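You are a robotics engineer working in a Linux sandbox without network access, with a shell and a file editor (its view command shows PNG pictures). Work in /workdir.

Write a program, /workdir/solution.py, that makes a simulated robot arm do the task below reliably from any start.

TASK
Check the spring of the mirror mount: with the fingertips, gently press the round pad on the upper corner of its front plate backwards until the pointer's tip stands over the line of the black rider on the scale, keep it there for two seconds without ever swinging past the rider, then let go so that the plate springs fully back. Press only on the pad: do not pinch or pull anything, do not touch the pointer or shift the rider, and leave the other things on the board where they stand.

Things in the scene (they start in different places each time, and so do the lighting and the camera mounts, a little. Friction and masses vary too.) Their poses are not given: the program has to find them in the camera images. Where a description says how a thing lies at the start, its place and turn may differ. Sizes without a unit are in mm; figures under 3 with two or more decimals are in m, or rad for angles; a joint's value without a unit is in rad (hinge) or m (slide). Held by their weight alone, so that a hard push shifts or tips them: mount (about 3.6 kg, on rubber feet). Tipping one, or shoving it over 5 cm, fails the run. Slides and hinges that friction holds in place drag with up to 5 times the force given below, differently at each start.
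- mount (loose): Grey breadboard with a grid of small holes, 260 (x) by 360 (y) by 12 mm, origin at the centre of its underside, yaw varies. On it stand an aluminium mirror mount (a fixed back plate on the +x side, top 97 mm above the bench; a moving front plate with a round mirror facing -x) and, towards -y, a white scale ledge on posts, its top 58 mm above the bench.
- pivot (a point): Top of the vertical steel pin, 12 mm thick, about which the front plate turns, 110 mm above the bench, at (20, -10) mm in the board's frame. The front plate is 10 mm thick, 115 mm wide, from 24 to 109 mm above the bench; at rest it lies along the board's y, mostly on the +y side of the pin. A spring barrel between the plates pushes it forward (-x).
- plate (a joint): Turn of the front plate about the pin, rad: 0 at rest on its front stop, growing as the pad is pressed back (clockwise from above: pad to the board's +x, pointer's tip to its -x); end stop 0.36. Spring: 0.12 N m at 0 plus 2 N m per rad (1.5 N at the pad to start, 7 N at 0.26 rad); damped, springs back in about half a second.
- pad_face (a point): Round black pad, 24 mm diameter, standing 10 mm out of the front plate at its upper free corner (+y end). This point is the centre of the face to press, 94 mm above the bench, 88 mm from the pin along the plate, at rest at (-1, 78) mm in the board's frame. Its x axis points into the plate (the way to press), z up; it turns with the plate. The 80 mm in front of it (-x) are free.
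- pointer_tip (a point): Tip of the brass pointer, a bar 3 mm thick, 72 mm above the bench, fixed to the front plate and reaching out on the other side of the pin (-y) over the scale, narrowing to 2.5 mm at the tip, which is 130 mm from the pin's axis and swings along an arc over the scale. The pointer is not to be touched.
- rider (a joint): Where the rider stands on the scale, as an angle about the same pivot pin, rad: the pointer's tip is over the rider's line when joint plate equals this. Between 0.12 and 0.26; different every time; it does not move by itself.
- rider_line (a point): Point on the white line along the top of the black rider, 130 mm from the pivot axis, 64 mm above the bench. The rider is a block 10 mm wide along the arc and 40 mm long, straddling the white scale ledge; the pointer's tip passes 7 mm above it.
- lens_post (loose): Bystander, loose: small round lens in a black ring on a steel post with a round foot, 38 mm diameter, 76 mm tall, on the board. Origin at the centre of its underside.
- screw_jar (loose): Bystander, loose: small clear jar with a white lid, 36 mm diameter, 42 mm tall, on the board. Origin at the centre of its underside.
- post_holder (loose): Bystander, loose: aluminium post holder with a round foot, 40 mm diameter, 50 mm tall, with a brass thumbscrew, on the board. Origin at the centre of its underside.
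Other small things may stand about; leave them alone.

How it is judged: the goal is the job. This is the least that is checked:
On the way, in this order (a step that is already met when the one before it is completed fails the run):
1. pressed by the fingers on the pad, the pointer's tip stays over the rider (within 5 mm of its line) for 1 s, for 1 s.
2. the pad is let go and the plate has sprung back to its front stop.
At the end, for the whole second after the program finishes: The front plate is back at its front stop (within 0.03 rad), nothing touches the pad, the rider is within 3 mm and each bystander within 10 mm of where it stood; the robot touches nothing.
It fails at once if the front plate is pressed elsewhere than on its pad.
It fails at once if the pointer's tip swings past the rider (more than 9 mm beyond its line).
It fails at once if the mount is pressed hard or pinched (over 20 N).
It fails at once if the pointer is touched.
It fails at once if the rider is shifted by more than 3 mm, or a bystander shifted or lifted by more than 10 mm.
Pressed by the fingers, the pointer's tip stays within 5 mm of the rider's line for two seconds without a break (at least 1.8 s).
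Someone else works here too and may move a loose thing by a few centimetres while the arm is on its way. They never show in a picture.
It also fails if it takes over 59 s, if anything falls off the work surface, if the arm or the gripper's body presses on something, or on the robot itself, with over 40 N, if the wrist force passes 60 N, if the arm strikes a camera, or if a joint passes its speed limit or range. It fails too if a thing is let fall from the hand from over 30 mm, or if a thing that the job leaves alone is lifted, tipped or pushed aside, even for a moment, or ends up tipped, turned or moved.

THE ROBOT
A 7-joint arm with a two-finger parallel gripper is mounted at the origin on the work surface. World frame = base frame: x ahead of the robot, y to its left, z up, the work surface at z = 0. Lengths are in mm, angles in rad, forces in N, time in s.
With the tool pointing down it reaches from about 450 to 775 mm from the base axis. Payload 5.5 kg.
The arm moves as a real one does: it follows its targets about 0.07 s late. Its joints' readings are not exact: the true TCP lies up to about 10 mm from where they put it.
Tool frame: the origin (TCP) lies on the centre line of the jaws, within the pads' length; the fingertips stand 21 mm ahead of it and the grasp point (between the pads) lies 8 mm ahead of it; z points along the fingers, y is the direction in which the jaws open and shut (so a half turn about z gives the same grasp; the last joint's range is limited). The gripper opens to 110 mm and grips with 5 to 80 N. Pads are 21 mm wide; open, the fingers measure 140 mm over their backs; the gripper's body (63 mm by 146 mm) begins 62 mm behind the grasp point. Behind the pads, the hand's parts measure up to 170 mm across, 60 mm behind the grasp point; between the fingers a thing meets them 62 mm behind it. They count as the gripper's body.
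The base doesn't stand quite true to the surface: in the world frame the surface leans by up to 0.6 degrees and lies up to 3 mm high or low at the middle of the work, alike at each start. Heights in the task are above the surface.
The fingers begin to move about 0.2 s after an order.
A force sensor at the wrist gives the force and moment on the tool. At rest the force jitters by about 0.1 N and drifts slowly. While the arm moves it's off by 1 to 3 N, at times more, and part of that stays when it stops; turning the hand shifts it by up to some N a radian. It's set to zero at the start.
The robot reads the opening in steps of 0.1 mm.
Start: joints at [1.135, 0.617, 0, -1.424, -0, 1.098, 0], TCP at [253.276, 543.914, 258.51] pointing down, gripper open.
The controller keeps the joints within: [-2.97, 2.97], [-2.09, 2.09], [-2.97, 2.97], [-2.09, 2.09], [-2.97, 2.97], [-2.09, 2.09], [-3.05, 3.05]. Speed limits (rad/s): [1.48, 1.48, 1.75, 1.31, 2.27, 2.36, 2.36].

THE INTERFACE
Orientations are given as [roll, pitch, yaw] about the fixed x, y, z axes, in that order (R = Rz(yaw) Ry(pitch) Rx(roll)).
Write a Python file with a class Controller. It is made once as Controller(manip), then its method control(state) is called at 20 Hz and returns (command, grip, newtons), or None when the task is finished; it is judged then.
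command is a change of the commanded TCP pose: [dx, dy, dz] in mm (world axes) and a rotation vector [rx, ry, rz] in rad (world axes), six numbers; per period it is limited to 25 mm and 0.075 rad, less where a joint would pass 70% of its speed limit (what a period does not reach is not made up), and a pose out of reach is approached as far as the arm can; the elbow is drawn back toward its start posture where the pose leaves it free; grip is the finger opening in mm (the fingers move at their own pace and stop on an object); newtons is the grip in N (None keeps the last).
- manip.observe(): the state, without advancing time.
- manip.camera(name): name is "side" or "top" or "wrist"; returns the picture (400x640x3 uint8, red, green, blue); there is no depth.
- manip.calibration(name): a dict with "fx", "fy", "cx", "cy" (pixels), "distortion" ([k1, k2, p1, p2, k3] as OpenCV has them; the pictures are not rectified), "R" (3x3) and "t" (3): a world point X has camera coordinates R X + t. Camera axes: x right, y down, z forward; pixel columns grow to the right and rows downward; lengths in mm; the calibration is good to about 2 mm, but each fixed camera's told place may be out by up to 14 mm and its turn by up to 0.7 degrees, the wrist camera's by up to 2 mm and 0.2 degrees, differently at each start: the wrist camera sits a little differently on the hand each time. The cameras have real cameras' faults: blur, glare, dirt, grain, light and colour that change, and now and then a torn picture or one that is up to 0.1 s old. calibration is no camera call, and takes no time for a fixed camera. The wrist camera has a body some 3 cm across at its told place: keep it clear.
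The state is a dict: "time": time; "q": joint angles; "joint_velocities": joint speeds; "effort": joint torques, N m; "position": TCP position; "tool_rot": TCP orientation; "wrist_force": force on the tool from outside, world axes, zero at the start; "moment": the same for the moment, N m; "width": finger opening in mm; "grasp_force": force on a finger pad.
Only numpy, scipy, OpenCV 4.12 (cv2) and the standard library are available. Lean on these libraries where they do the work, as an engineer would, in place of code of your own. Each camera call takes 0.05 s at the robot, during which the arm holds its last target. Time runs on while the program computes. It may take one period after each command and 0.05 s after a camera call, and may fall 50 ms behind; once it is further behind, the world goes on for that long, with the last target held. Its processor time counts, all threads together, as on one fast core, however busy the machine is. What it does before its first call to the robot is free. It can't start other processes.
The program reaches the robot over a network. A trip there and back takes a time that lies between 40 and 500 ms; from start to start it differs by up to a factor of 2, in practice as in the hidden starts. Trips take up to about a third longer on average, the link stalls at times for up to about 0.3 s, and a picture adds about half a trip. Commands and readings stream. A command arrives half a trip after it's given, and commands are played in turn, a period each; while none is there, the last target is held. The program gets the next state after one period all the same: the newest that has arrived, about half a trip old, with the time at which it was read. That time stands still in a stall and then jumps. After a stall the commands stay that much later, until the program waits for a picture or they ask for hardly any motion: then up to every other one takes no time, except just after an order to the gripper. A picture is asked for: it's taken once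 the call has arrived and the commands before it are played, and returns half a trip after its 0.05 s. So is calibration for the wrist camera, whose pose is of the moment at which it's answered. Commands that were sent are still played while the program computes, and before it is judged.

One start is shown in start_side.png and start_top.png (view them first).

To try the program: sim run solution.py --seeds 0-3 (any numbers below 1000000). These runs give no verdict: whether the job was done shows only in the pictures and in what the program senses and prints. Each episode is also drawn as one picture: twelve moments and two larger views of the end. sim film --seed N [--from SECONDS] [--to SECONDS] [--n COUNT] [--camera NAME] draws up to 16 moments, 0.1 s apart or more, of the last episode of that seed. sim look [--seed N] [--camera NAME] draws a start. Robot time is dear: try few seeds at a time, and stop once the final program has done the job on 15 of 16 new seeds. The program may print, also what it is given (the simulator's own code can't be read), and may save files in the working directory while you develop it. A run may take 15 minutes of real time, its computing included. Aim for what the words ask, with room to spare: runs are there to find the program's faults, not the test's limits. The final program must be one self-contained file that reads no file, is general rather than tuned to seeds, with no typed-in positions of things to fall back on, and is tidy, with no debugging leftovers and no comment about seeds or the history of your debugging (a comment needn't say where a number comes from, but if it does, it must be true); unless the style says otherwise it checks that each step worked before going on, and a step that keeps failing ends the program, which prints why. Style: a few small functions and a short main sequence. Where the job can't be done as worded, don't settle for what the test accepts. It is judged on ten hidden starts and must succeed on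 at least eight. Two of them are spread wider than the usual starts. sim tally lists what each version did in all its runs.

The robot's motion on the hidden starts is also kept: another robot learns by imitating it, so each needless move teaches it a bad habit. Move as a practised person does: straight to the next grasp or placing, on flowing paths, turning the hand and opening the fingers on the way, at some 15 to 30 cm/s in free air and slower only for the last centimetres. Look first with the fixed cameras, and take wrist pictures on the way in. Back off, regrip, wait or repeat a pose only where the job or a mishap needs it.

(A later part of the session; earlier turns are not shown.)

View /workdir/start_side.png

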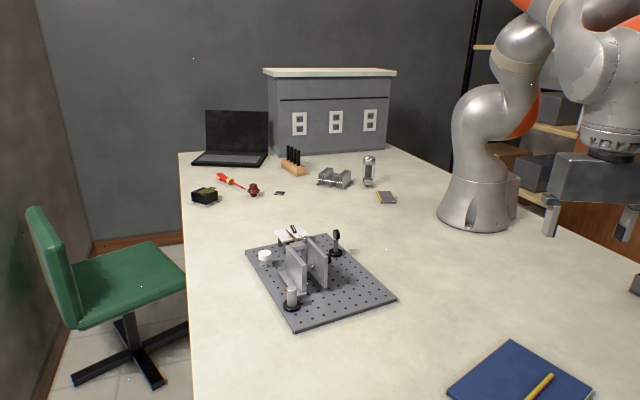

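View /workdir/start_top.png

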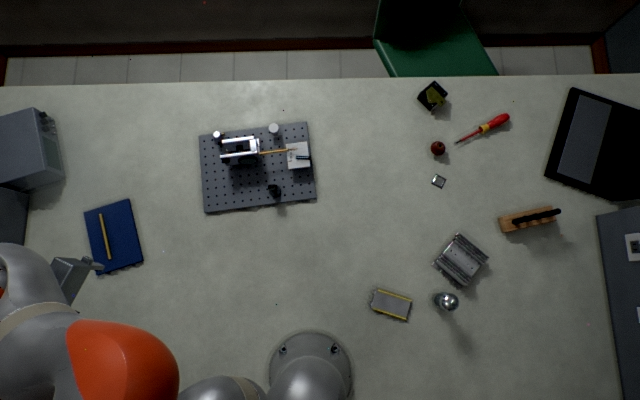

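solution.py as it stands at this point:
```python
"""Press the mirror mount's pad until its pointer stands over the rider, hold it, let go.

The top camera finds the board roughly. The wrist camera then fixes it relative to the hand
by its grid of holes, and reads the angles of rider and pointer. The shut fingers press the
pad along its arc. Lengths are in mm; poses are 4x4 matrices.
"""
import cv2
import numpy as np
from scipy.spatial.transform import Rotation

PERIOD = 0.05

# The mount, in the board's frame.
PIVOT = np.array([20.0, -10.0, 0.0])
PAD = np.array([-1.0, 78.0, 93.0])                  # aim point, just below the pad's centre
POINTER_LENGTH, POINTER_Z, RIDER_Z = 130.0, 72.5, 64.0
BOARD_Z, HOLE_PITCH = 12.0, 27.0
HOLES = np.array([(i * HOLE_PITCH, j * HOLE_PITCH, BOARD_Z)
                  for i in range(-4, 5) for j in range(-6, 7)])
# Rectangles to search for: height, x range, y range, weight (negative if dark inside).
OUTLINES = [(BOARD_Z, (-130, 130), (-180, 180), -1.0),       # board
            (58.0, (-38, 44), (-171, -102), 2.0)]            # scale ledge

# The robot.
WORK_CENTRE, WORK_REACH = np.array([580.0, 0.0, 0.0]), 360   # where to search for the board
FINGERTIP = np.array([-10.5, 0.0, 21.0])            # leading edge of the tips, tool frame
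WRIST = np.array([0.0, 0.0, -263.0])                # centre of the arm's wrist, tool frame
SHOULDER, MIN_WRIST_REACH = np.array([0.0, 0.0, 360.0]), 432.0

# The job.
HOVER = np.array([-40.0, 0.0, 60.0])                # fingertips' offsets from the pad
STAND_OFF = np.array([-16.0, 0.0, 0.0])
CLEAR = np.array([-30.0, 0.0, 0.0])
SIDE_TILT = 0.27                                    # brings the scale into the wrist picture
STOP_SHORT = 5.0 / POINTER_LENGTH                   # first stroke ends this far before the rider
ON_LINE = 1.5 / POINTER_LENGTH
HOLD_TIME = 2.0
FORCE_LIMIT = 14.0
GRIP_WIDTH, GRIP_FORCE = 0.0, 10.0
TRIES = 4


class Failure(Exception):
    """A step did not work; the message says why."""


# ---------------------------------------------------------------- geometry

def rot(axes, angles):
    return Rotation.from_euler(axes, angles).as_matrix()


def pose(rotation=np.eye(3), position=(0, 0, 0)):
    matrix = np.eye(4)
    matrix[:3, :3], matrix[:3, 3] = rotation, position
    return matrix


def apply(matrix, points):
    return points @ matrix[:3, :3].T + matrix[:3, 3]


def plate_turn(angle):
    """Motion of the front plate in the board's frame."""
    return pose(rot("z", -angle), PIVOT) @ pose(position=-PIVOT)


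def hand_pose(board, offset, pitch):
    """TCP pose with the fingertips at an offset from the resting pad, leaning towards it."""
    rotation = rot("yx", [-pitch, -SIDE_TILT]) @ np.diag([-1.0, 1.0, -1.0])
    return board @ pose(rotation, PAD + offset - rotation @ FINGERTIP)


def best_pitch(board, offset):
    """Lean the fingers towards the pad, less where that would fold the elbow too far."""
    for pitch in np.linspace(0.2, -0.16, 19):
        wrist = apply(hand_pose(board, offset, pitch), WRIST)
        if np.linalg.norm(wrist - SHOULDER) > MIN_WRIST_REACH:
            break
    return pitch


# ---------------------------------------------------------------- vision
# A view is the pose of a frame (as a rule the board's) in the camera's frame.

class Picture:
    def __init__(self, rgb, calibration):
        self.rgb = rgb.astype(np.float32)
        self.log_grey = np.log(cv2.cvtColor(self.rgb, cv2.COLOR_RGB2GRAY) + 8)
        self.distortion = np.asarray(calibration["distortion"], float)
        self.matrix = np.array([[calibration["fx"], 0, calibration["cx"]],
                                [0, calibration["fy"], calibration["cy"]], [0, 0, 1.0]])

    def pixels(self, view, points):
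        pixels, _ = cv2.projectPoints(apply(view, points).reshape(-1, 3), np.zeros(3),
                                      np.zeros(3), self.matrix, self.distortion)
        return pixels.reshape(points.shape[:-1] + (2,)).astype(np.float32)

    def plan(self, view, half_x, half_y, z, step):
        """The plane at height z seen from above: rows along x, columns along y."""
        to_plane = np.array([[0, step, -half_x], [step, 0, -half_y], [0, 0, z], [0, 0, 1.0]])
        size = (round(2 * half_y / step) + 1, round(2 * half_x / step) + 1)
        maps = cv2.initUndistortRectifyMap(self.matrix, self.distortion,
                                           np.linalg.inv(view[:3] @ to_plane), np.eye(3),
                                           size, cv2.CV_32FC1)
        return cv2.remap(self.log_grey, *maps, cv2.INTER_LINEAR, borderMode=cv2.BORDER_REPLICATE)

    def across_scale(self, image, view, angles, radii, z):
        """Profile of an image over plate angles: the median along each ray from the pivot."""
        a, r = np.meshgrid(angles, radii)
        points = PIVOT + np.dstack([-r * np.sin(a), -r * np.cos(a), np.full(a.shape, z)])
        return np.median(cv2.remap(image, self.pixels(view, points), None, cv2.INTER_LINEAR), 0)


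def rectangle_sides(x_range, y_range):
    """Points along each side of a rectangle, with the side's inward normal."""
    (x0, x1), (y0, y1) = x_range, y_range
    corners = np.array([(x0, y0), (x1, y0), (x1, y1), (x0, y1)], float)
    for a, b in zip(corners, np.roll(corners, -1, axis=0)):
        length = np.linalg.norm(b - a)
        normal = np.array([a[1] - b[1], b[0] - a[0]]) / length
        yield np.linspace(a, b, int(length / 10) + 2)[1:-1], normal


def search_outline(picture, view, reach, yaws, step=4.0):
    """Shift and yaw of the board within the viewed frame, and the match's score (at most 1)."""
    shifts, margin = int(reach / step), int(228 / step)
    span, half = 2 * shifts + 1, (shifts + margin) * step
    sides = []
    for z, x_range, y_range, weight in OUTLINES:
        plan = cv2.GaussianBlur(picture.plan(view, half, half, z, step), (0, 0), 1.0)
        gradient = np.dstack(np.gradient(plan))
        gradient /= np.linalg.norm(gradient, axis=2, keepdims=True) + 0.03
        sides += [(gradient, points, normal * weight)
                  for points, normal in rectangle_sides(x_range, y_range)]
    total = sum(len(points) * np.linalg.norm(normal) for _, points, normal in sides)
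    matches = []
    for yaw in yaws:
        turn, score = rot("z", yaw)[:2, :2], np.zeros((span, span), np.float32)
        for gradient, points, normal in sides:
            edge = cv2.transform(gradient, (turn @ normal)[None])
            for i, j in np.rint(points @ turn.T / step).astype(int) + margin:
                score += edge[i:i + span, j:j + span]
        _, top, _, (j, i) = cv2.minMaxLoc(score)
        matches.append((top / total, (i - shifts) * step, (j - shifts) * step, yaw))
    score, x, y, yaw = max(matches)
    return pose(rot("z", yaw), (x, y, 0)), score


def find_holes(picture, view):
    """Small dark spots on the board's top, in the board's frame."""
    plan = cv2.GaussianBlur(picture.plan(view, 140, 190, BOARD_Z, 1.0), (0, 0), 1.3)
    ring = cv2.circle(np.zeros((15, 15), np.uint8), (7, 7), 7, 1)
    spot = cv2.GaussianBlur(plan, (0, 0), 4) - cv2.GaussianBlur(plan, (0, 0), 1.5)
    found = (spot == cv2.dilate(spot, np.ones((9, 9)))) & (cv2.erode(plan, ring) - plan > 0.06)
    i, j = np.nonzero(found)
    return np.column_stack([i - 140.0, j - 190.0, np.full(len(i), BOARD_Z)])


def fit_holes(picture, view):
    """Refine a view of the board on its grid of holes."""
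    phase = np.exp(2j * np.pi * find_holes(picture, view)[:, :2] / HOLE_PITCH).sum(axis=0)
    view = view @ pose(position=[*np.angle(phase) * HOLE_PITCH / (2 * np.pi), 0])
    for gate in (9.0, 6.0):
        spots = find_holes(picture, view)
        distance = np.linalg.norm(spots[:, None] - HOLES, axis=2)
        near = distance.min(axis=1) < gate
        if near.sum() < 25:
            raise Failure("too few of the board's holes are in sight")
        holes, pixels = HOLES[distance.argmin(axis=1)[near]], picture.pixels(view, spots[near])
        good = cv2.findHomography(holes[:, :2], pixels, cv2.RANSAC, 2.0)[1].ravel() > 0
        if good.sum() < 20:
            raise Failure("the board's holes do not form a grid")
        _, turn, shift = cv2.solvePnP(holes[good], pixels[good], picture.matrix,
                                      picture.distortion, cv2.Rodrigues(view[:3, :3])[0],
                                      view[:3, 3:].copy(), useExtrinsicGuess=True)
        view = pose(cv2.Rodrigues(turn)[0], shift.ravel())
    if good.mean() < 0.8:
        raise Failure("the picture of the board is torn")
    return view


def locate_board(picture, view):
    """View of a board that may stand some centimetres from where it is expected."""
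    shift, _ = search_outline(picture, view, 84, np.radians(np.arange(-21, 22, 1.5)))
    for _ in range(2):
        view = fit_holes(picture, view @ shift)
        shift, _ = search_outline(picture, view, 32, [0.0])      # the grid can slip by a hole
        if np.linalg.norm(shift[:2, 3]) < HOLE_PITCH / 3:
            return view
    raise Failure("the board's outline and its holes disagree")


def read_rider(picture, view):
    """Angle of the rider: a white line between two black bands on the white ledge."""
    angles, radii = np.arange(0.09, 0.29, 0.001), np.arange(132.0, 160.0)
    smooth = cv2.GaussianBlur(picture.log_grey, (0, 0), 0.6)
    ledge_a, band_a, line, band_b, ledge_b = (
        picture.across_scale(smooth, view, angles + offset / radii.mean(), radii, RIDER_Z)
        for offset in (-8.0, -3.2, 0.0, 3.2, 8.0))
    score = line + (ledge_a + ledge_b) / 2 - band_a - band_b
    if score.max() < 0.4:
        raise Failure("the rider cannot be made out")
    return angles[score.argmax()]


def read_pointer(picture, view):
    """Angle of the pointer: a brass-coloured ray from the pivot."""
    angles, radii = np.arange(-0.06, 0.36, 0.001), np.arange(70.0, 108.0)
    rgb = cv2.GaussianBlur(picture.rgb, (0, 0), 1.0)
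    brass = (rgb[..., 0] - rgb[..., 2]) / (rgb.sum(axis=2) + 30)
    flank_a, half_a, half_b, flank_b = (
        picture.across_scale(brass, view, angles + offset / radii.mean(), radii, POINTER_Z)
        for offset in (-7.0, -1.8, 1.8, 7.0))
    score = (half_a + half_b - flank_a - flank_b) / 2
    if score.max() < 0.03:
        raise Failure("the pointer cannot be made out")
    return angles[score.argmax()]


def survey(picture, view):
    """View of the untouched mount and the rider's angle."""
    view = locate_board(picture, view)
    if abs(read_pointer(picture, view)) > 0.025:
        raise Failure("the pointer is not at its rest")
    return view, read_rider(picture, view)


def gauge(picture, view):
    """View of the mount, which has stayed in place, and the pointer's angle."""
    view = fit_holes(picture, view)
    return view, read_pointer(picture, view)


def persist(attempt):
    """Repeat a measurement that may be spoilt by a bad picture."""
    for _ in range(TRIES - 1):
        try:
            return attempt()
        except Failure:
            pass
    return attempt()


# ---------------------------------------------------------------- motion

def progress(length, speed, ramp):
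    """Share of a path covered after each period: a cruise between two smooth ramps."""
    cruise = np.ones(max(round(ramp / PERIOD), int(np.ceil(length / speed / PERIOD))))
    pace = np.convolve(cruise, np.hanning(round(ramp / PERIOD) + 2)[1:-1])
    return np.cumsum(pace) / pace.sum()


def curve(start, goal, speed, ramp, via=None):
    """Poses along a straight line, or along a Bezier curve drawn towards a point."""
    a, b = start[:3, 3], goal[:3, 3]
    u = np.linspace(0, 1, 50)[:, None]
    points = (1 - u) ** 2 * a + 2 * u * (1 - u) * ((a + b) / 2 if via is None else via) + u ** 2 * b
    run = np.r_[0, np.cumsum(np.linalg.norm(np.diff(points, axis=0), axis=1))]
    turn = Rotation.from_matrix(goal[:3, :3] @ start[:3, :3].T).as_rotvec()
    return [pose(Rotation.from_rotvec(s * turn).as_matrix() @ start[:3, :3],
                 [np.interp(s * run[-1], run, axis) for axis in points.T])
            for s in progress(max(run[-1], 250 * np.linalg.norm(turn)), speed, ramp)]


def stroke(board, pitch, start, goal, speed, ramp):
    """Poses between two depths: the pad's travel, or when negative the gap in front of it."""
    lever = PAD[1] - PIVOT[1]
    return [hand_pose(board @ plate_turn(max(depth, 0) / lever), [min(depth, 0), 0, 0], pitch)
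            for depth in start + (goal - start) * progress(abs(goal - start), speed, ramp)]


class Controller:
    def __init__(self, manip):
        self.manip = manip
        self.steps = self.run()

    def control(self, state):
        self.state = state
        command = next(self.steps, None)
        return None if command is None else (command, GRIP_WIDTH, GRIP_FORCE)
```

```bash
cd /workdir; python3 - <<'E'
s=open('solution.py').read()
s=s[:s.index('class Controller:')]
s=s.replace('''    lever = PAD[1] - PIVOT[1]
''','').replace('max(depth, 0) / lever','max(depth, 0) / PAD_LEVER').replace('''POINTER_LENGTH, POINTER_Z, RIDER_Z = 130.0, 72.5, 64.0
''','''PAD_LEVER, POINTER_LENGTH = 88.0, 130.0
POINTER_Z, RIDER_Z = 72.5, 64.0
''')
s+='''class Arm:
    """Keeps the commanded TCP pose, streams moves from it and looks from it."""

    def __init__(self, manip):
        self.manip = manip
        state = manip.observe()
        self.target = pose(rot("xyz", state["tool_rot"]), state["position"])
        self.lens = manip.calibration("wrist")
        self.tool_view = pose(self.lens["R"], self.lens["t"]) @ self.target
        self.tare()

    def force(self):
        return np.array(self.manip.observe()["wrist_force"])

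    def tare(self):
        self.bias = self.force()

    def follow(self, poses, force_limit=FORCE_LIMIT):
        """Yield the commands along the poses, and two more for the arm to catch up."""
        for goal in poses + poses[-1:] * 2:
            if np.linalg.norm(self.force() - self.bias) > force_limit:
                raise Failure("the hand meets too much resistance")
            turn = Rotation.from_matrix(goal[:3, :3] @ self.target[:3, :3].T).as_rotvec()
            shift, self.target = goal[:3, 3] - self.target[:3, 3], goal
            yield np.r_[shift, turn]

    def look(self, measure, board):
        """Apply survey or gauge to a wrist picture: the board's pose, and the angle read."""
        world_view = self.tool_view @ np.linalg.inv(self.target)
        view, angle = persist(lambda: measure(Picture(self.manip.camera("wrist"), self.lens),
                                              world_view @ board))
        return np.linalg.inv(world_view) @ view, angle


# ---------------------------------------------------------------- the job

def find_board(manip):
    """Rough pose of the board from the top camera."""
    lens, centre = manip.calibration("top"), pose(position=WORK_CENTRE)
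    shift, score = search_outline(Picture(manip.camera("top"), lens),
                                  pose(lens["R"], lens["t"]) @ centre,
                                  WORK_REACH, np.radians(np.arange(-80, 81, 2.5)))
    if score < 0.4:
        raise Failure("the board is not to be seen from above")
    return centre @ shift


def swing_over(arm, board):
    """Swing round the base to a view from above and in front of the pad."""
    goal = hand_pose(board, HOVER, best_pitch(board, HOVER))
    via = (arm.target[:3, 3] + goal[:3, 3]) / 2
    radius = (np.linalg.norm(arm.target[:2, 3]) + np.linalg.norm(goal[:2, 3])) / 2
    via[:2] *= radius / np.linalg.norm(via[:2])
    yield from arm.follow(curve(arm.target, goal, 270, 0.6, via))


def line_up(arm, board):
    """Come down in front of the pad; done when two looks in a row agree."""
    board, rider = arm.look(survey, board)
    for _ in range(TRIES):
        pitch, aim, first_reading = best_pitch(board, CLEAR), apply(board, PAD), rider
        goal = hand_pose(board, STAND_OFF, pitch)
        drop = max(arm.target[2, 3] - goal[2, 3], 0)
        via = goal[:3, 3] + board[:3, :3] @ [-0.25 * drop, 0, 0.65 * drop]
        yield from arm.follow(curve(arm.target, goal, 150, 0.4, via))
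        seen, rider = arm.look(survey, board)
        if np.linalg.norm(apply(seen, PAD) - aim) < 3 and abs(rider - first_reading) < ON_LINE:
            return board, pitch, (rider + first_reading) / 2
        board = seen
    raise Failure("the looks at the mount do not agree")


def press(arm, board, pitch, rider):
    """Press to just short of the rider, then close the gap by sight. Returns the depth."""
    arm.tare()
    depth = (rider - STOP_SHORT) * PAD_LEVER
    yield from arm.follow(stroke(board, pitch, STAND_OFF[0], depth, 35, 0.35))
    for _ in range(TRIES):
        _, pointer = arm.look(gauge, board)
        if abs(pointer - rider) < ON_LINE:
            return depth
        if abs(pointer * PAD_LEVER - depth) > 7:
            raise Failure("the plate does not follow the fingers")
        start, depth = depth, depth + (rider - pointer) * PAD_LEVER
        yield from arm.follow(stroke(board, pitch, start, depth, 15, 0.2))
    raise Failure("the pointer does not settle over the rider")


def hold(arm, board, rider):
    """Keep still, and check that the pointer has stayed over the rider."""
    yield from arm.follow([arm.target] * round(HOLD_TIME / PERIOD))
    if abs(arm.look(gauge, board)[1] - rider) > 2 * ON_LINE:
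        raise Failure("the pointer has left the rider during the hold")


def let_go(arm, board, pitch, depth):
    """Draw back along the pad's arc, and check that the plate has sprung back."""
    yield from arm.follow(stroke(board, pitch, depth, CLEAR[0], 70, 0.35))
    for _ in range(TRIES):
        if abs(arm.look(gauge, board)[1]) < 0.015:
            return
    raise Failure("the plate has not sprung back")


def check_spring(manip):
    arm = Arm(manip)
    board = persist(lambda: find_board(manip))
    yield from swing_over(arm, board)
    board, pitch, rider = yield from line_up(arm, board)
    try:
        depth = yield from press(arm, board, pitch, rider)
        yield from hold(arm, board, rider)
    except Failure:
        yield from arm.follow(curve(arm.target, hand_pose(board, CLEAR, pitch), 70, 0.35), np.inf)
        raise
    yield from let_go(arm, board, pitch, depth)


class Controller:
    def __init__(self, manip):
        self.commands = check_spring(manip)

    def control(self, state):
        try:
            return next(self.commands), GRIP_WIDTH, GRIP_FORCE
        except StopIteration:
            print("Done: the pointer was held over the rider and the plate has sprung back.")
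        except Failure as reason:
            print(f"Stopped: {reason}.")
        return None
'''
open('solution.py','w').write(s)
E
cat > t4.py <<'E'
from solution import *
import pickle,glob,time
np.set_printoptions(precision=2,suppress=True)
for f in sorted(glob.glob('d/p1*')):
    D=pickle.load(open(f,'rb'));B=D['B']
    class M:
        calibration=lambda s,n:D['top'][1]
        camera=lambda s,n:D['top'][0]
    t=time.process_time();print(B[:2,3],find_board(M())[:2,3],time.process_time()-t)
    for im,c,CW,tc in D['w']:
        t=time.process_time();P=Picture(im,c);T,r=survey(P,CW@B);E=np.linalg.inv(CW@B)@T
        print('|',E[:3,3],Rotation.from_matrix(E[:3,:3]).as_euler('xyz',degrees=True),round(r,3),round(read_pointer(P,T),3),round(time.process_time()-t,3))
E
python3 t4.py
```

```text
[620. -64.] [620. -60.] 0.2092273400000001
| [ 2.8  21.62 -5.31] [ 0.32  0.35 -3.04] 0.194 0.003 0.101
| [ 3.16 21.34 -5.39] [ 0.25  0.57 -3.06] 0.198 0.01 0.1
[560.   8.] [560.  12.] 0.15333621900000005
| [-18.11  -0.3   -5.36] [-0.03  0.45  0.97] 0.216 -0.001 0.094
| [-17.57  -0.45  -5.5 ] [-0.06  0.46  0.92] 0.218 0.001 0.097
[500. -52.] [504. -52.] 0.14928693400000004
| [-12.56   1.06  -4.74] [0.34 0.22 0.71] 0.194 -0.003 0.092
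| [-12.22   0.61  -4.74] [0.19 0.55 0.67] 0.196 0.002 0.094
[488.   8.] [488.   8.] 0.15060755299999995
| [  5.1  -14.02  -5.02] [0.2  0.4  0.41] 0.155 0.005 0.093
| [  5.33 -14.39  -4.99] [0.14 0.35 0.4 ] 0.156 -0.004 0.095
```

```bash
cd /workdir; python3 - <<'E'
s=open('solution.py').read()
s=s.replace('return angles[score.argmax()]','return peak_centre(angles, score)')
s=s.replace('''def read_rider(''','''def peak_centre(angles, score):
    """Centroid of the upper half of the highest peak."""
    near = abs(angles - angles[score.argmax()]) < 0.04
    return np.average(angles, weights=near * np.maximum(score - score.max() / 2, 0))


def read_rider(''')
open('solution.py','w').write(s)
E
python3 t4.py
cat > log_tail.py <<'E'

import pickle,time
np.set_printoptions(precision=1,suppress=True)
LOG={'looks':[],'st':[],'raw':[]}
_look=Arm.look
def look(self,measure,board):
    def m(p,v):
        LOG['raw'].append((measure.__name__,p.rgb.astype('u1'),self.lens,v))
        try: r=measure(p,v)
        except Failure as e:
            print('   retry:',e);raise
        LOG['looks'].append((measure.__name__,p.rgb.astype('u1'),self.lens,r[0],r[1]));return r
    b,a=_look(self,m,board);st=self.manip.observe()
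    E=np.linalg.inv(board)@b
    print('%5.2f %-6s a=%.3f'%(st['time'],measure.__name__,a),'dpad',apply(E,PAD)-PAD,'dyaw %.1f'%np.degrees(np.arctan2(E[1,0],E[0,0])),'F',b[:3,:3].T@(self.force()-self.bias),'lag %.1f q4 %.2f'%(np.linalg.norm(st['position']-self.target[:3,3]),st['q'][3]))
    return b,a
Arm.look=look
_so=search_outline
def search_outline(p,v,reach,yaws,step=4.):
    r=_so(p,v,reach,yaws,step)
    if reach>200: print('top score %.2f'%r[1],r[0][:2,3]+[580,0],'yaw %.0f'%np.degrees(np.arctan2(r[0][1,0],r[0][0,0])));LOG['top']=(p.rgb.astype('u1'),v,r[0])
    return r
_c=Controller.control
def control(self,st):
    r=_c(self,st);LOG['st'].append((st,r))
    if r is None:
        n='d/r_%d.pkl'%(time.time()*1000);print(n);pickle.dump(LOG,open(n,'wb'))
    return r
Controller.control=control
E
cat solution.py log_tail.py > dev.py; sim run dev.py --seeds 0-2
```

```text
[620. -64.] [620. -60.] 0.3007481430000001
| [ 2.8  21.62 -5.31] [ 0.32  0.35 -3.04] 0.194 0.005 0.091
| [ 3.16 21.34 -5.39] [ 0.25  0.57 -3.06] 0.198 0.008 0.09
[560.   8.] [560.  12.] 0.14716353799999982
| [-18.11  -0.3   -5.36] [-0.03  0.45  0.97] 0.215 -0.002 0.088
| [-17.57  -0.45  -5.5 ] [-0.06  0.46  0.92] 0.217 0.003 0.089
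[500. -52.] [504. -52.] 0.14481380500000007
| [-12.56   1.06  -4.74] [0.34 0.22 0.71] 0.194 -0.001 0.091
| [-12.22   0.61  -4.74] [0.19 0.55 0.67] 0.196 0.003 0.093
[488.   8.] [488.   8.] 0.1487168539999999
| [  5.1  -14.02  -5.02] [0.2  0.4  0.41] 0.155 0.004 0.093
| [  5.33 -14.39  -4.99] [0.14 0.35 0.4 ] 0.156 0.001 0.094
seed 0: ran (12.05 s, 0.13 s of it while the program computed)
  peaks (forces smoothed over 0.04 s; joint_speed as a share of its limit): {'wrist_N': 6.54, 'joint_speed': 0.34}
  printed:
    top score 0.65 [504. -52.] yaw -28
     3.42 survey a=0.197 dpad [-15.1  -1.6  -4.2] dyaw 0.2 F [ 2.4 -1.2  0.5] lag 0.0 q4 -1.83
     4.60 survey a=0.196 dpad [ 0.3  0.1 -0.5] dyaw -0.1 F [ 2.2 -1.1  0.1] lag 0.0 q4 -1.83
     6.17 gauge  a=0.149 dpad [-0.2  0.4 -0.6] dyaw 0.0 F [-4.6  1.   1.8] lag 0.3 q4 -1.70
     6.96 gauge  a=0.198 dpad [ 0.2  0.1 -0.1] dyaw -0.0 F [-5.8  2.   1.4] lag 0.3 q4 -1.67
     9.30 gauge  a=0.199 dpad [ 0.1  0.2 -0.2] dyaw -0.0 F [-5.6  2.3  0.8] lag 0.4 q4 -1.67
    10.70 gauge  a=0.006 dpad [ 0.4  0.2 -0.5] dyaw -0.0 F [0.2 0.2 0.2] lag 0.0 q4 -1.86
    Done: the pointer was held over the rider and the plate has sprung back.
    d/r_1799221914240.pkl
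seed 1: ran (11.31 s, 0.13 s of it while the program computed)
  peaks (forces smoothed over 0.04 s; joint_speed as a share of its limit): {'wrist_N': 6.65, 'joint_speed': 0.34}
  printed:
    top score 0.75 [488.   8.] yaw 7
     3.12 survey a=0.156 dpad [  4.9 -14.4  -4.9] dyaw 0.9 F [-1.5  0.5  0.2] lag 0.0 q4 -2.03
     4.29 survey a=0.156 dpad [0.1 0.2 0.1] dyaw -0.0 F [-1.1  0.6 -0.2] lag 0.1 q4 -1.99
     5.70 gauge  a=0.116 dpad [ 0.5  0.5 -0.3] dyaw -0.1 F [-4.   1.   3.2] lag 0.2 q4 -1.88
     6.39 gauge  a=0.152 dpad [0.6 0.3 0. ] dyaw -0.1 F [-5.3  2.1  3.8] lag 0.3 q4 -1.86
     8.70 gauge  a=0.151 dpad [ 0.4  0.7 -0.2] dyaw -0.0 F [-5.4  2.9  3.2] lag 0.3 q4 -1.86
     9.97 gauge  a=0.001 dpad [-0.1  0.1 -0.2] dyaw -0.0 F [-0.3 -0.2  0.4] lag 0.0 q4 -2.03
    Done: the pointer was held over the rider and the plate has sprung back.
    d/r_1799221914746.pkl
seed 2: ran (12.14 s, 0.12 s of it while the program computed)
  peaks (forces smoothed over 0.04 s; joint_speed as a share of its limit): {'wrist_N': 7.03, 'joint_speed': 0.36}
  printed:
    top score 0.80 [560.  12.] yaw -22
     3.40 survey a=0.217 dpad [-14.5  -4.   -5.4] dyaw -0.6 F [-0.6 -0.9  0.3] lag 0.1 q4 -1.65
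     4.53 survey a=0.216 dpad [0.1 0.3 0.1] dyaw -0.0 F [-0.4 -0.3  0.4] lag 0.1 q4 -1.64
     6.20 gauge  a=0.161 dpad [-0.3  0.6 -0.2] dyaw -0.0 F [-5.1  2.   1. ] lag 0.3 q4 -1.49
     7.02 gauge  a=0.215 dpad [-0.   0.4  0.1] dyaw -0.0 F [-6.   2.8  1.5] lag 0.4 q4 -1.46
     9.37 gauge  a=0.215 dpad [-0.1  0.4  0.1] dyaw -0.0 F [-6.5  3.   0.8] lag 0.4 q4 -1.46
    10.79 gauge  a=0.004 dpad [ 0.4  0.3 -0.1] dyaw -0.1 F [-0.3 -0.3 -0.3] lag 0.0 q4 -1.67
    Done: the pointer was held over the rider and the plate has sprung back.
    d/r_1799221913920.pkl
seed 0 drawn, picture: /workdir/pics/film_9_0.png
seed 1 drawn, picture: /workdir/pics/film_9_1.png
seed 2 drawn, picture: /workdir/pics/film_9_2.png
3 run
```

View /workdir/pics/film_9_0.png

```bash
cd /workdir; cat > show.py <<'E'
from solution import *
import pickle,sys
rows=[]
for f in sys.argv[1:]:
    L=pickle.load(open(f,'rb'))['looks']
    g=[l for l in L if l[0]=='gauge'];s=[l for l in L if l[0]=='survey']
    rows.append(np.hstack([cv2.resize(l[1][90:280,280:580],None,fx=2,fy=2,interpolation=cv2.INTER_CUBIC) for l in (s[-1],g[0],g[-2])]))
cv2.imwrite('z.png',np.vstack(rows)[...,::-1])
E
python3 show.py d/r_*
```

View /workdir/z.png

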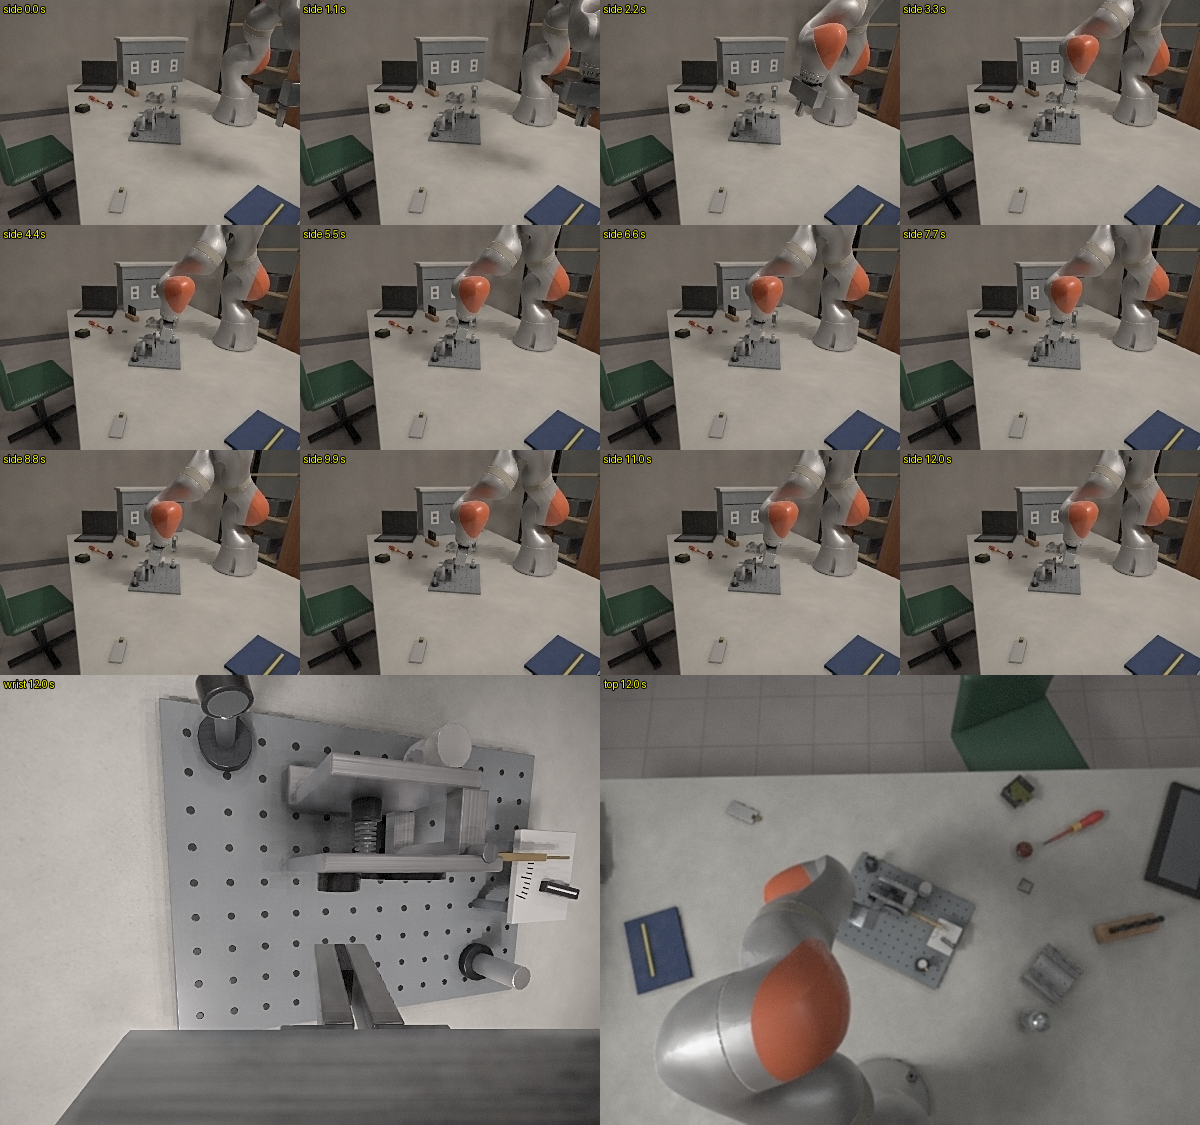

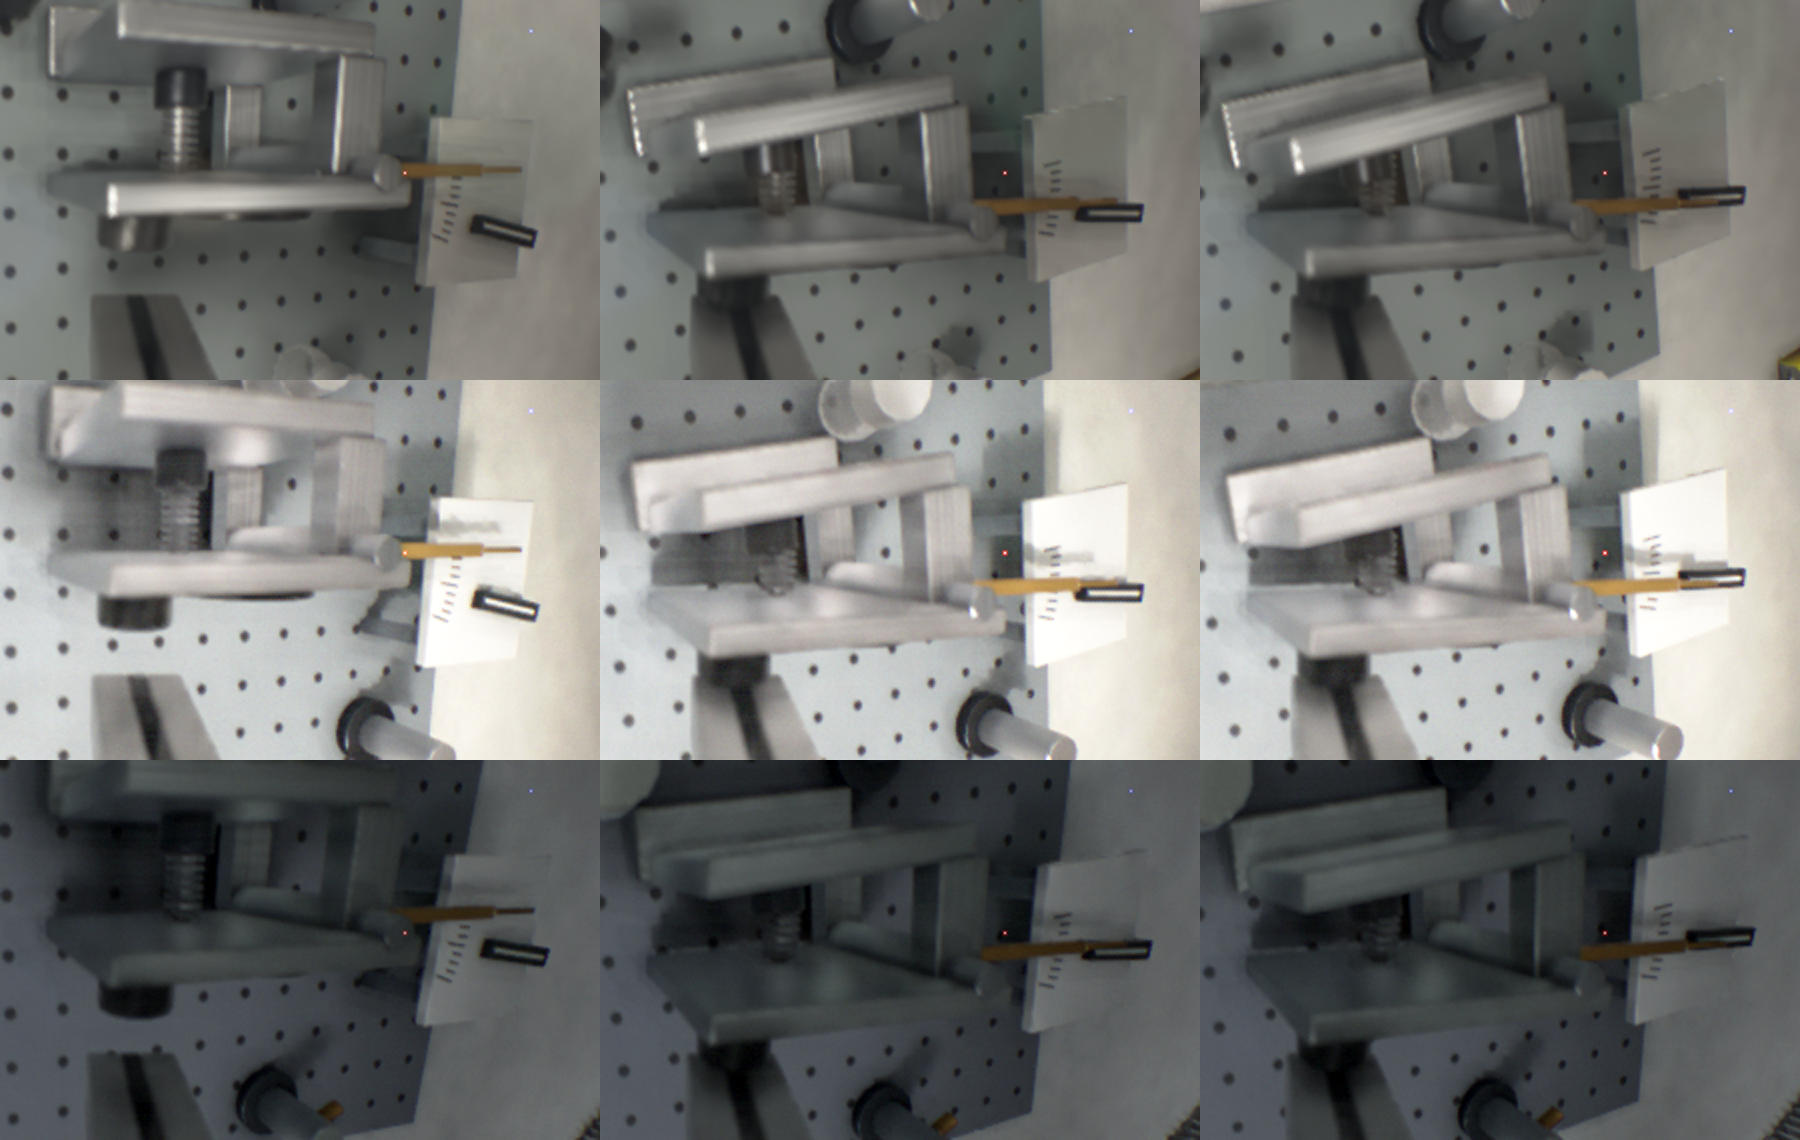

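```bash
cd /workdir; cat > stress.py <<'E'
import solution as S
from solution import *
import pickle,glob,collections
rng=np.random.default_rng(0)
sc=[];_p=S.peak_centre
def pc(a,s): sc.append((a[0]>0,s.max()));return _p(a,s)
S.peak_centre=pc
L=[l for f in sorted(glob.glob('d/r_*')) for l in pickle.load(open(f,'rb'))['looks']]
for n,im,c,v,a in L: getattr(S,n)(Picture(im,c),v)
print('rider score min',min(s for k,s in sc if k),'pointer',min(s for k,s in sc if not k))
def deg(im,k):
    im=im.astype('f4')
    if k=='noise': im=im*.7+rng.normal(0,5,im.shape)
    if k=='blur': im=cv2.GaussianBlur(im,(0,0),1.3)
    if k=='bright': im=im*1.5
    if k=='glare':
        y,x=np.mgrid[:400,:640];im=im+130*np.exp(-((x-rng.uniform(350,550))**2+(y-rng.uniform(120,250))**2)/2/70**2)[...,None]
    if k=='tear':
        r=rng.integers(40,300);im[r:]=np.roll(im[r:],rng.choice([-1,1])*rng.integers(3,25),1)
    return np.clip(im,0,255).astype('u1')
idx=rng.permutation(len(L))[:40]
for k in ('none','noise','blur','bright','glare','tear'):
    F=collections.Counter();e=[]
    for i in idx:
      n,im,c,v,a=L[i]
      for _ in range(2):
        g=v@(pose(rot('z',rng.uniform(-.2,.2)),[*rng.uniform(-55,55,2),rng.uniform(-12,12)]) if n=='survey' else pose(rot('z',rng.uniform(-.01,.01)),rng.uniform(-3,3,3)))
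        try: w,b=getattr(S,n)(Picture(deg(im,k),c),g)
        except Failure as x: F[n+':'+str(x)]+=1;continue
        e.append((np.linalg.norm(apply(w,PAD)-apply(v,PAD)),abs(a-b)*130))
    print(k,len(e),'max pad/tip err',np.max(e,0).round(1),'p90',np.percentile(e,90,axis=0).round(1),dict(F))
E
python3 stress.py; sim run dev.py --seeds 3-8 | grep -v drawn
```

```text
rider score min 1.1333694 pointer 0.10651715
none 36 max pad/tip err [0.6 0.5] p90 [0.6 0.2] {}
noise 36 max pad/tip err [0.7 0.6] p90 [0.5 0.3] {}
blur 36 max pad/tip err [1.  0.4] p90 [0.6 0.4] {}
bright 36 max pad/tip err [0.7 0.3] p90 [0.5 0.2] {}
glare 35 max pad/tip err [0.5 0.4] p90 [0.5 0.3] {'survey:the rider cannot be made out': 1}
tear 28 max pad/tip err [17.2  7.4] p90 [14.5  4.6] {'gauge:the picture of the board is torn': 6, 'survey:the pointer is not at its rest': 1, "survey:the board's holes do not form a grid": 1}
seed 3: ran (12.07 s, 0.12 s of it while the program computed)
  peaks (forces smoothed over 0.04 s; joint_speed as a share of its limit): {'wrist_N': 7.14, 'joint_speed': 0.35}
  printed:
    top score 0.64 [620. -60.] yaw 2
     3.62 survey a=0.198 dpad [ 1.5 17.  -4.7] dyaw 0.5 F [-0.  -0.5 -0.3] lag 0.1 q4 -1.78
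     4.80 survey a=0.196 dpad [ 0.2  0.1 -0.2] dyaw -0.1 F [-0.1 -0.2 -0.2] lag 0.1 q4 -1.70
     6.34 gauge  a=0.157 dpad [-0.5  0.2 -0.3] dyaw -0.0 F [-4.8  0.9  3.5] lag 0.3 q4 -1.55
     7.05 gauge  a=0.195 dpad [-0.3 -0.  -0.1] dyaw -0.0 F [-5.8  1.4  3.8] lag 0.3 q4 -1.53
     9.42 gauge  a=0.196 dpad [-0.2  0.  -0.2] dyaw -0.0 F [-6.1  1.6  3.4] lag 0.3 q4 -1.53
    10.70 gauge  a=0.006 dpad [ 0.4  0.1 -0.2] dyaw -0.1 F [ 0.2 -0.1  0.3] lag 0.0 q4 -1.74
    Done: the pointer was held over the rider and the plate has sprung back.
    d/r_1799221964692.pkl
seed 4: ran (12.77 s, 0.17 s of it while the program computed)
  peaks (forces smoothed over 0.04 s; joint_speed as a share of its limit): {'wrist_N': 8.44, 'joint_speed': 0.42}
  printed:
    top score 0.75 [604. -28.] yaw -25
     3.64 survey a=0.255 dpad [ 4.5  5.5 -7.2] dyaw 1.5 F [ 0.2  2.4 -0.3] lag 0.1 q4 -1.52
     5.06 survey a=0.251 dpad [ 0.3 -0.1  0.1] dyaw -0.1 F [-0.1  1.5 -0.3] lag 0.0 q4 -1.44
     6.75 gauge  a=0.229 dpad [-0.1 -0.5  0.1] dyaw -0.1 F [-6.9  1.2  3.6] lag 0.4 q4 -1.24
     7.53 gauge  a=0.251 dpad [-0.1 -0.6 -0.3] dyaw -0.1 F [-6.9  1.4  4.2] lag 0.4 q4 -1.22
     9.94 gauge  a=0.250 dpad [-0.3 -0.6 -0.4] dyaw -0.1 F [-7.2  1.8  3.8] lag 0.4 q4 -1.22
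    11.40 gauge  a=0.007 dpad [ 0.1 -0.  -0.3] dyaw -0.1 F [-0.3  0.1  0.1] lag 0.0 q4 -1.48
    Done: the pointer was held over the rider and the plate has sprung back.
    d/r_1799221965504.pkl
seed 5: ran (11.98 s, 0.13 s of it while the program computed)
  peaks (forces smoothed over 0.04 s; joint_speed as a share of its limit): {'wrist_N': 6.97, 'joint_speed': 0.37}
  printed:
    top score 0.84 [544. 136.] yaw -12
     3.23 survey a=0.191 dpad [-2.7  5.9 -4.9] dyaw 0.5 F [ 0.9  0.2 -0.1] lag 0.1 q4 -1.62
     4.48 survey a=0.191 dpad [ 0.3  0.  -0.3] dyaw -0.1 F [ 0.7  0.3 -0.2] lag 0.1 q4 -1.56
     6.04 gauge  a=0.170 dpad [-0.3 -0.1 -0.3] dyaw -0.0 F [-5.2  1.6  1.5] lag 0.4 q4 -1.43
     6.77 gauge  a=0.194 dpad [ 0.2 -0.  -0.5] dyaw -0.0 F [-5.9  1.8  1.6] lag 0.4 q4 -1.41
     9.22 gauge  a=0.194 dpad [ 0.3 -0.1 -0.6] dyaw -0.1 F [-5.8  2.4  1.2] lag 0.4 q4 -1.41
    10.62 gauge  a=0.003 dpad [ 0.2  0.1 -0.1] dyaw -0.0 F [ 0.1  0.4 -0.4] lag 0.0 q4 -1.60
    Done: the pointer was held over the rider and the plate has sprung back.
    d/r_1799221964490.pkl
seed 6: ran (13.08 s, 0.13 s of it while the program computed)
  peaks (forces smoothed over 0.04 s; joint_speed as a share of its limit): {'wrist_N': 9.59, 'joint_speed': 0.32}
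  printed:
    top score 0.68 [ 596. -128.] yaw 15
     4.12 survey a=0.251 dpad [ 2.5  4.1 -4.3] dyaw 0.4 F [ 0.4 -0.3 -0.2] lag 0.1 q4 -1.96
     5.37 survey a=0.247 dpad [-0.  -0.1 -0.3] dyaw -0.1 F [ 0.1 -0.8  0.3] lag 0.0 q4 -1.89
     7.08 gauge  a=0.213 dpad [-0.5 -0.  -0.4] dyaw -0.1 F [-6.2  0.2  5.2] lag 0.4 q4 -1.75
     7.85 gauge  a=0.245 dpad [-0.3 -0.2 -0.4] dyaw -0.1 F [-6.7  0.8  6.2] lag 0.4 q4 -1.73
    10.25 gauge  a=0.250 dpad [ 0.1  0.  -0.2] dyaw -0.0 F [-6.9  1.4  5.8] lag 0.4 q4 -1.73
    11.71 gauge  a=0.009 dpad [0.  0.2 0. ] dyaw -0.1 F [0.5 0.  0. ] lag 0.0 q4 -1.93
    Done: the pointer was held over the rider and the plate has sprung back.
    d/r_1799221966227.pkl
seed 7: ran (12.35 s, 0.11 s of it while the program computed)
  peaks (forces smoothed over 0.04 s; joint_speed as a share of its limit): {'wrist_N': 7.49, 'joint_speed': 0.4}
  printed:
    top score 0.71 [604. -40.] yaw -15
     3.73 survey a=0.212 dpad [ 2.   8.5 -5.4] dyaw -0.2 F [-0.5 -1.  -0.1] lag 0.0 q4 -1.64
     4.95 survey a=0.206 dpad [-0.6  0.2 -0. ] dyaw -0.0 F [-0.1 -0.5  0. ] lag 0.0 q4 -1.55
     6.53 gauge  a=0.177 dpad [-0.3 -0.2 -0.4] dyaw -0.0 F [-6.   0.5  3.7] lag 0.3 q4 -1.38
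     7.26 gauge  a=0.206 dpad [-0.1 -0.2 -0.3] dyaw -0.1 F [-6.4  0.5  4. ] lag 0.3 q4 -1.36
     9.62 gauge  a=0.207 dpad [-0.  -0.4 -0.1] dyaw -0.1 F [-6.2  1.   3.6] lag 0.3 q4 -1.36
    10.97 gauge  a=0.005 dpad [ 0.1  0.2 -0.3] dyaw -0.0 F [-0.1 -0.2 -0.1] lag 0.0 q4 -1.59
    Done: the pointer was held over the rider and the plate has sprung back.
    d/r_1799221975878.pkl
seed 8: ran (11.53 s, 0.12 s of it while the program computed)
  peaks (forces smoothed over 0.04 s; joint_speed as a share of its limit): {'wrist_N': 6.37, 'joint_speed': 0.33}
  printed:
    top score 0.72 [ 448. -100.] yaw -28
     3.57 survey a=0.129 dpad [-10.    5.1  -4. ] dyaw 0.1 F [-1.9  1.9 -0.3] lag 0.1 q4 -2.02
     4.70 survey a=0.128 dpad [ 0.1  0.2 -1. ] dyaw -0.0 F [-1.8  2.1 -0.3] lag 0.1 q4 -1.99
     6.00 gauge  a=0.096 dpad [ 0.3  0.1 -0.8] dyaw -0.0 F [-3.   1.1  1.1] lag 0.2 q4 -1.91
     6.67 gauge  a=0.123 dpad [ 0.3  0.1 -0.8] dyaw -0.1 F [-3.4  1.5  1.1] lag 0.2 q4 -1.89
     8.97 gauge  a=0.125 dpad [ 0.3  0.1 -0.7] dyaw -0.1 F [-3.6  2.1 -0.1] lag 0.2 q4 -1.89
    10.19 gauge  a=0.006 dpad [-0.2  0.2 -0.6] dyaw 0.1 F [ 0.1 -0.4 -0.2] lag 0.0 q4 -2.03
    Done: the pointer was held over the rider and the plate has sprung back.
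    d/r_1799221975212.pkl
6 run
```

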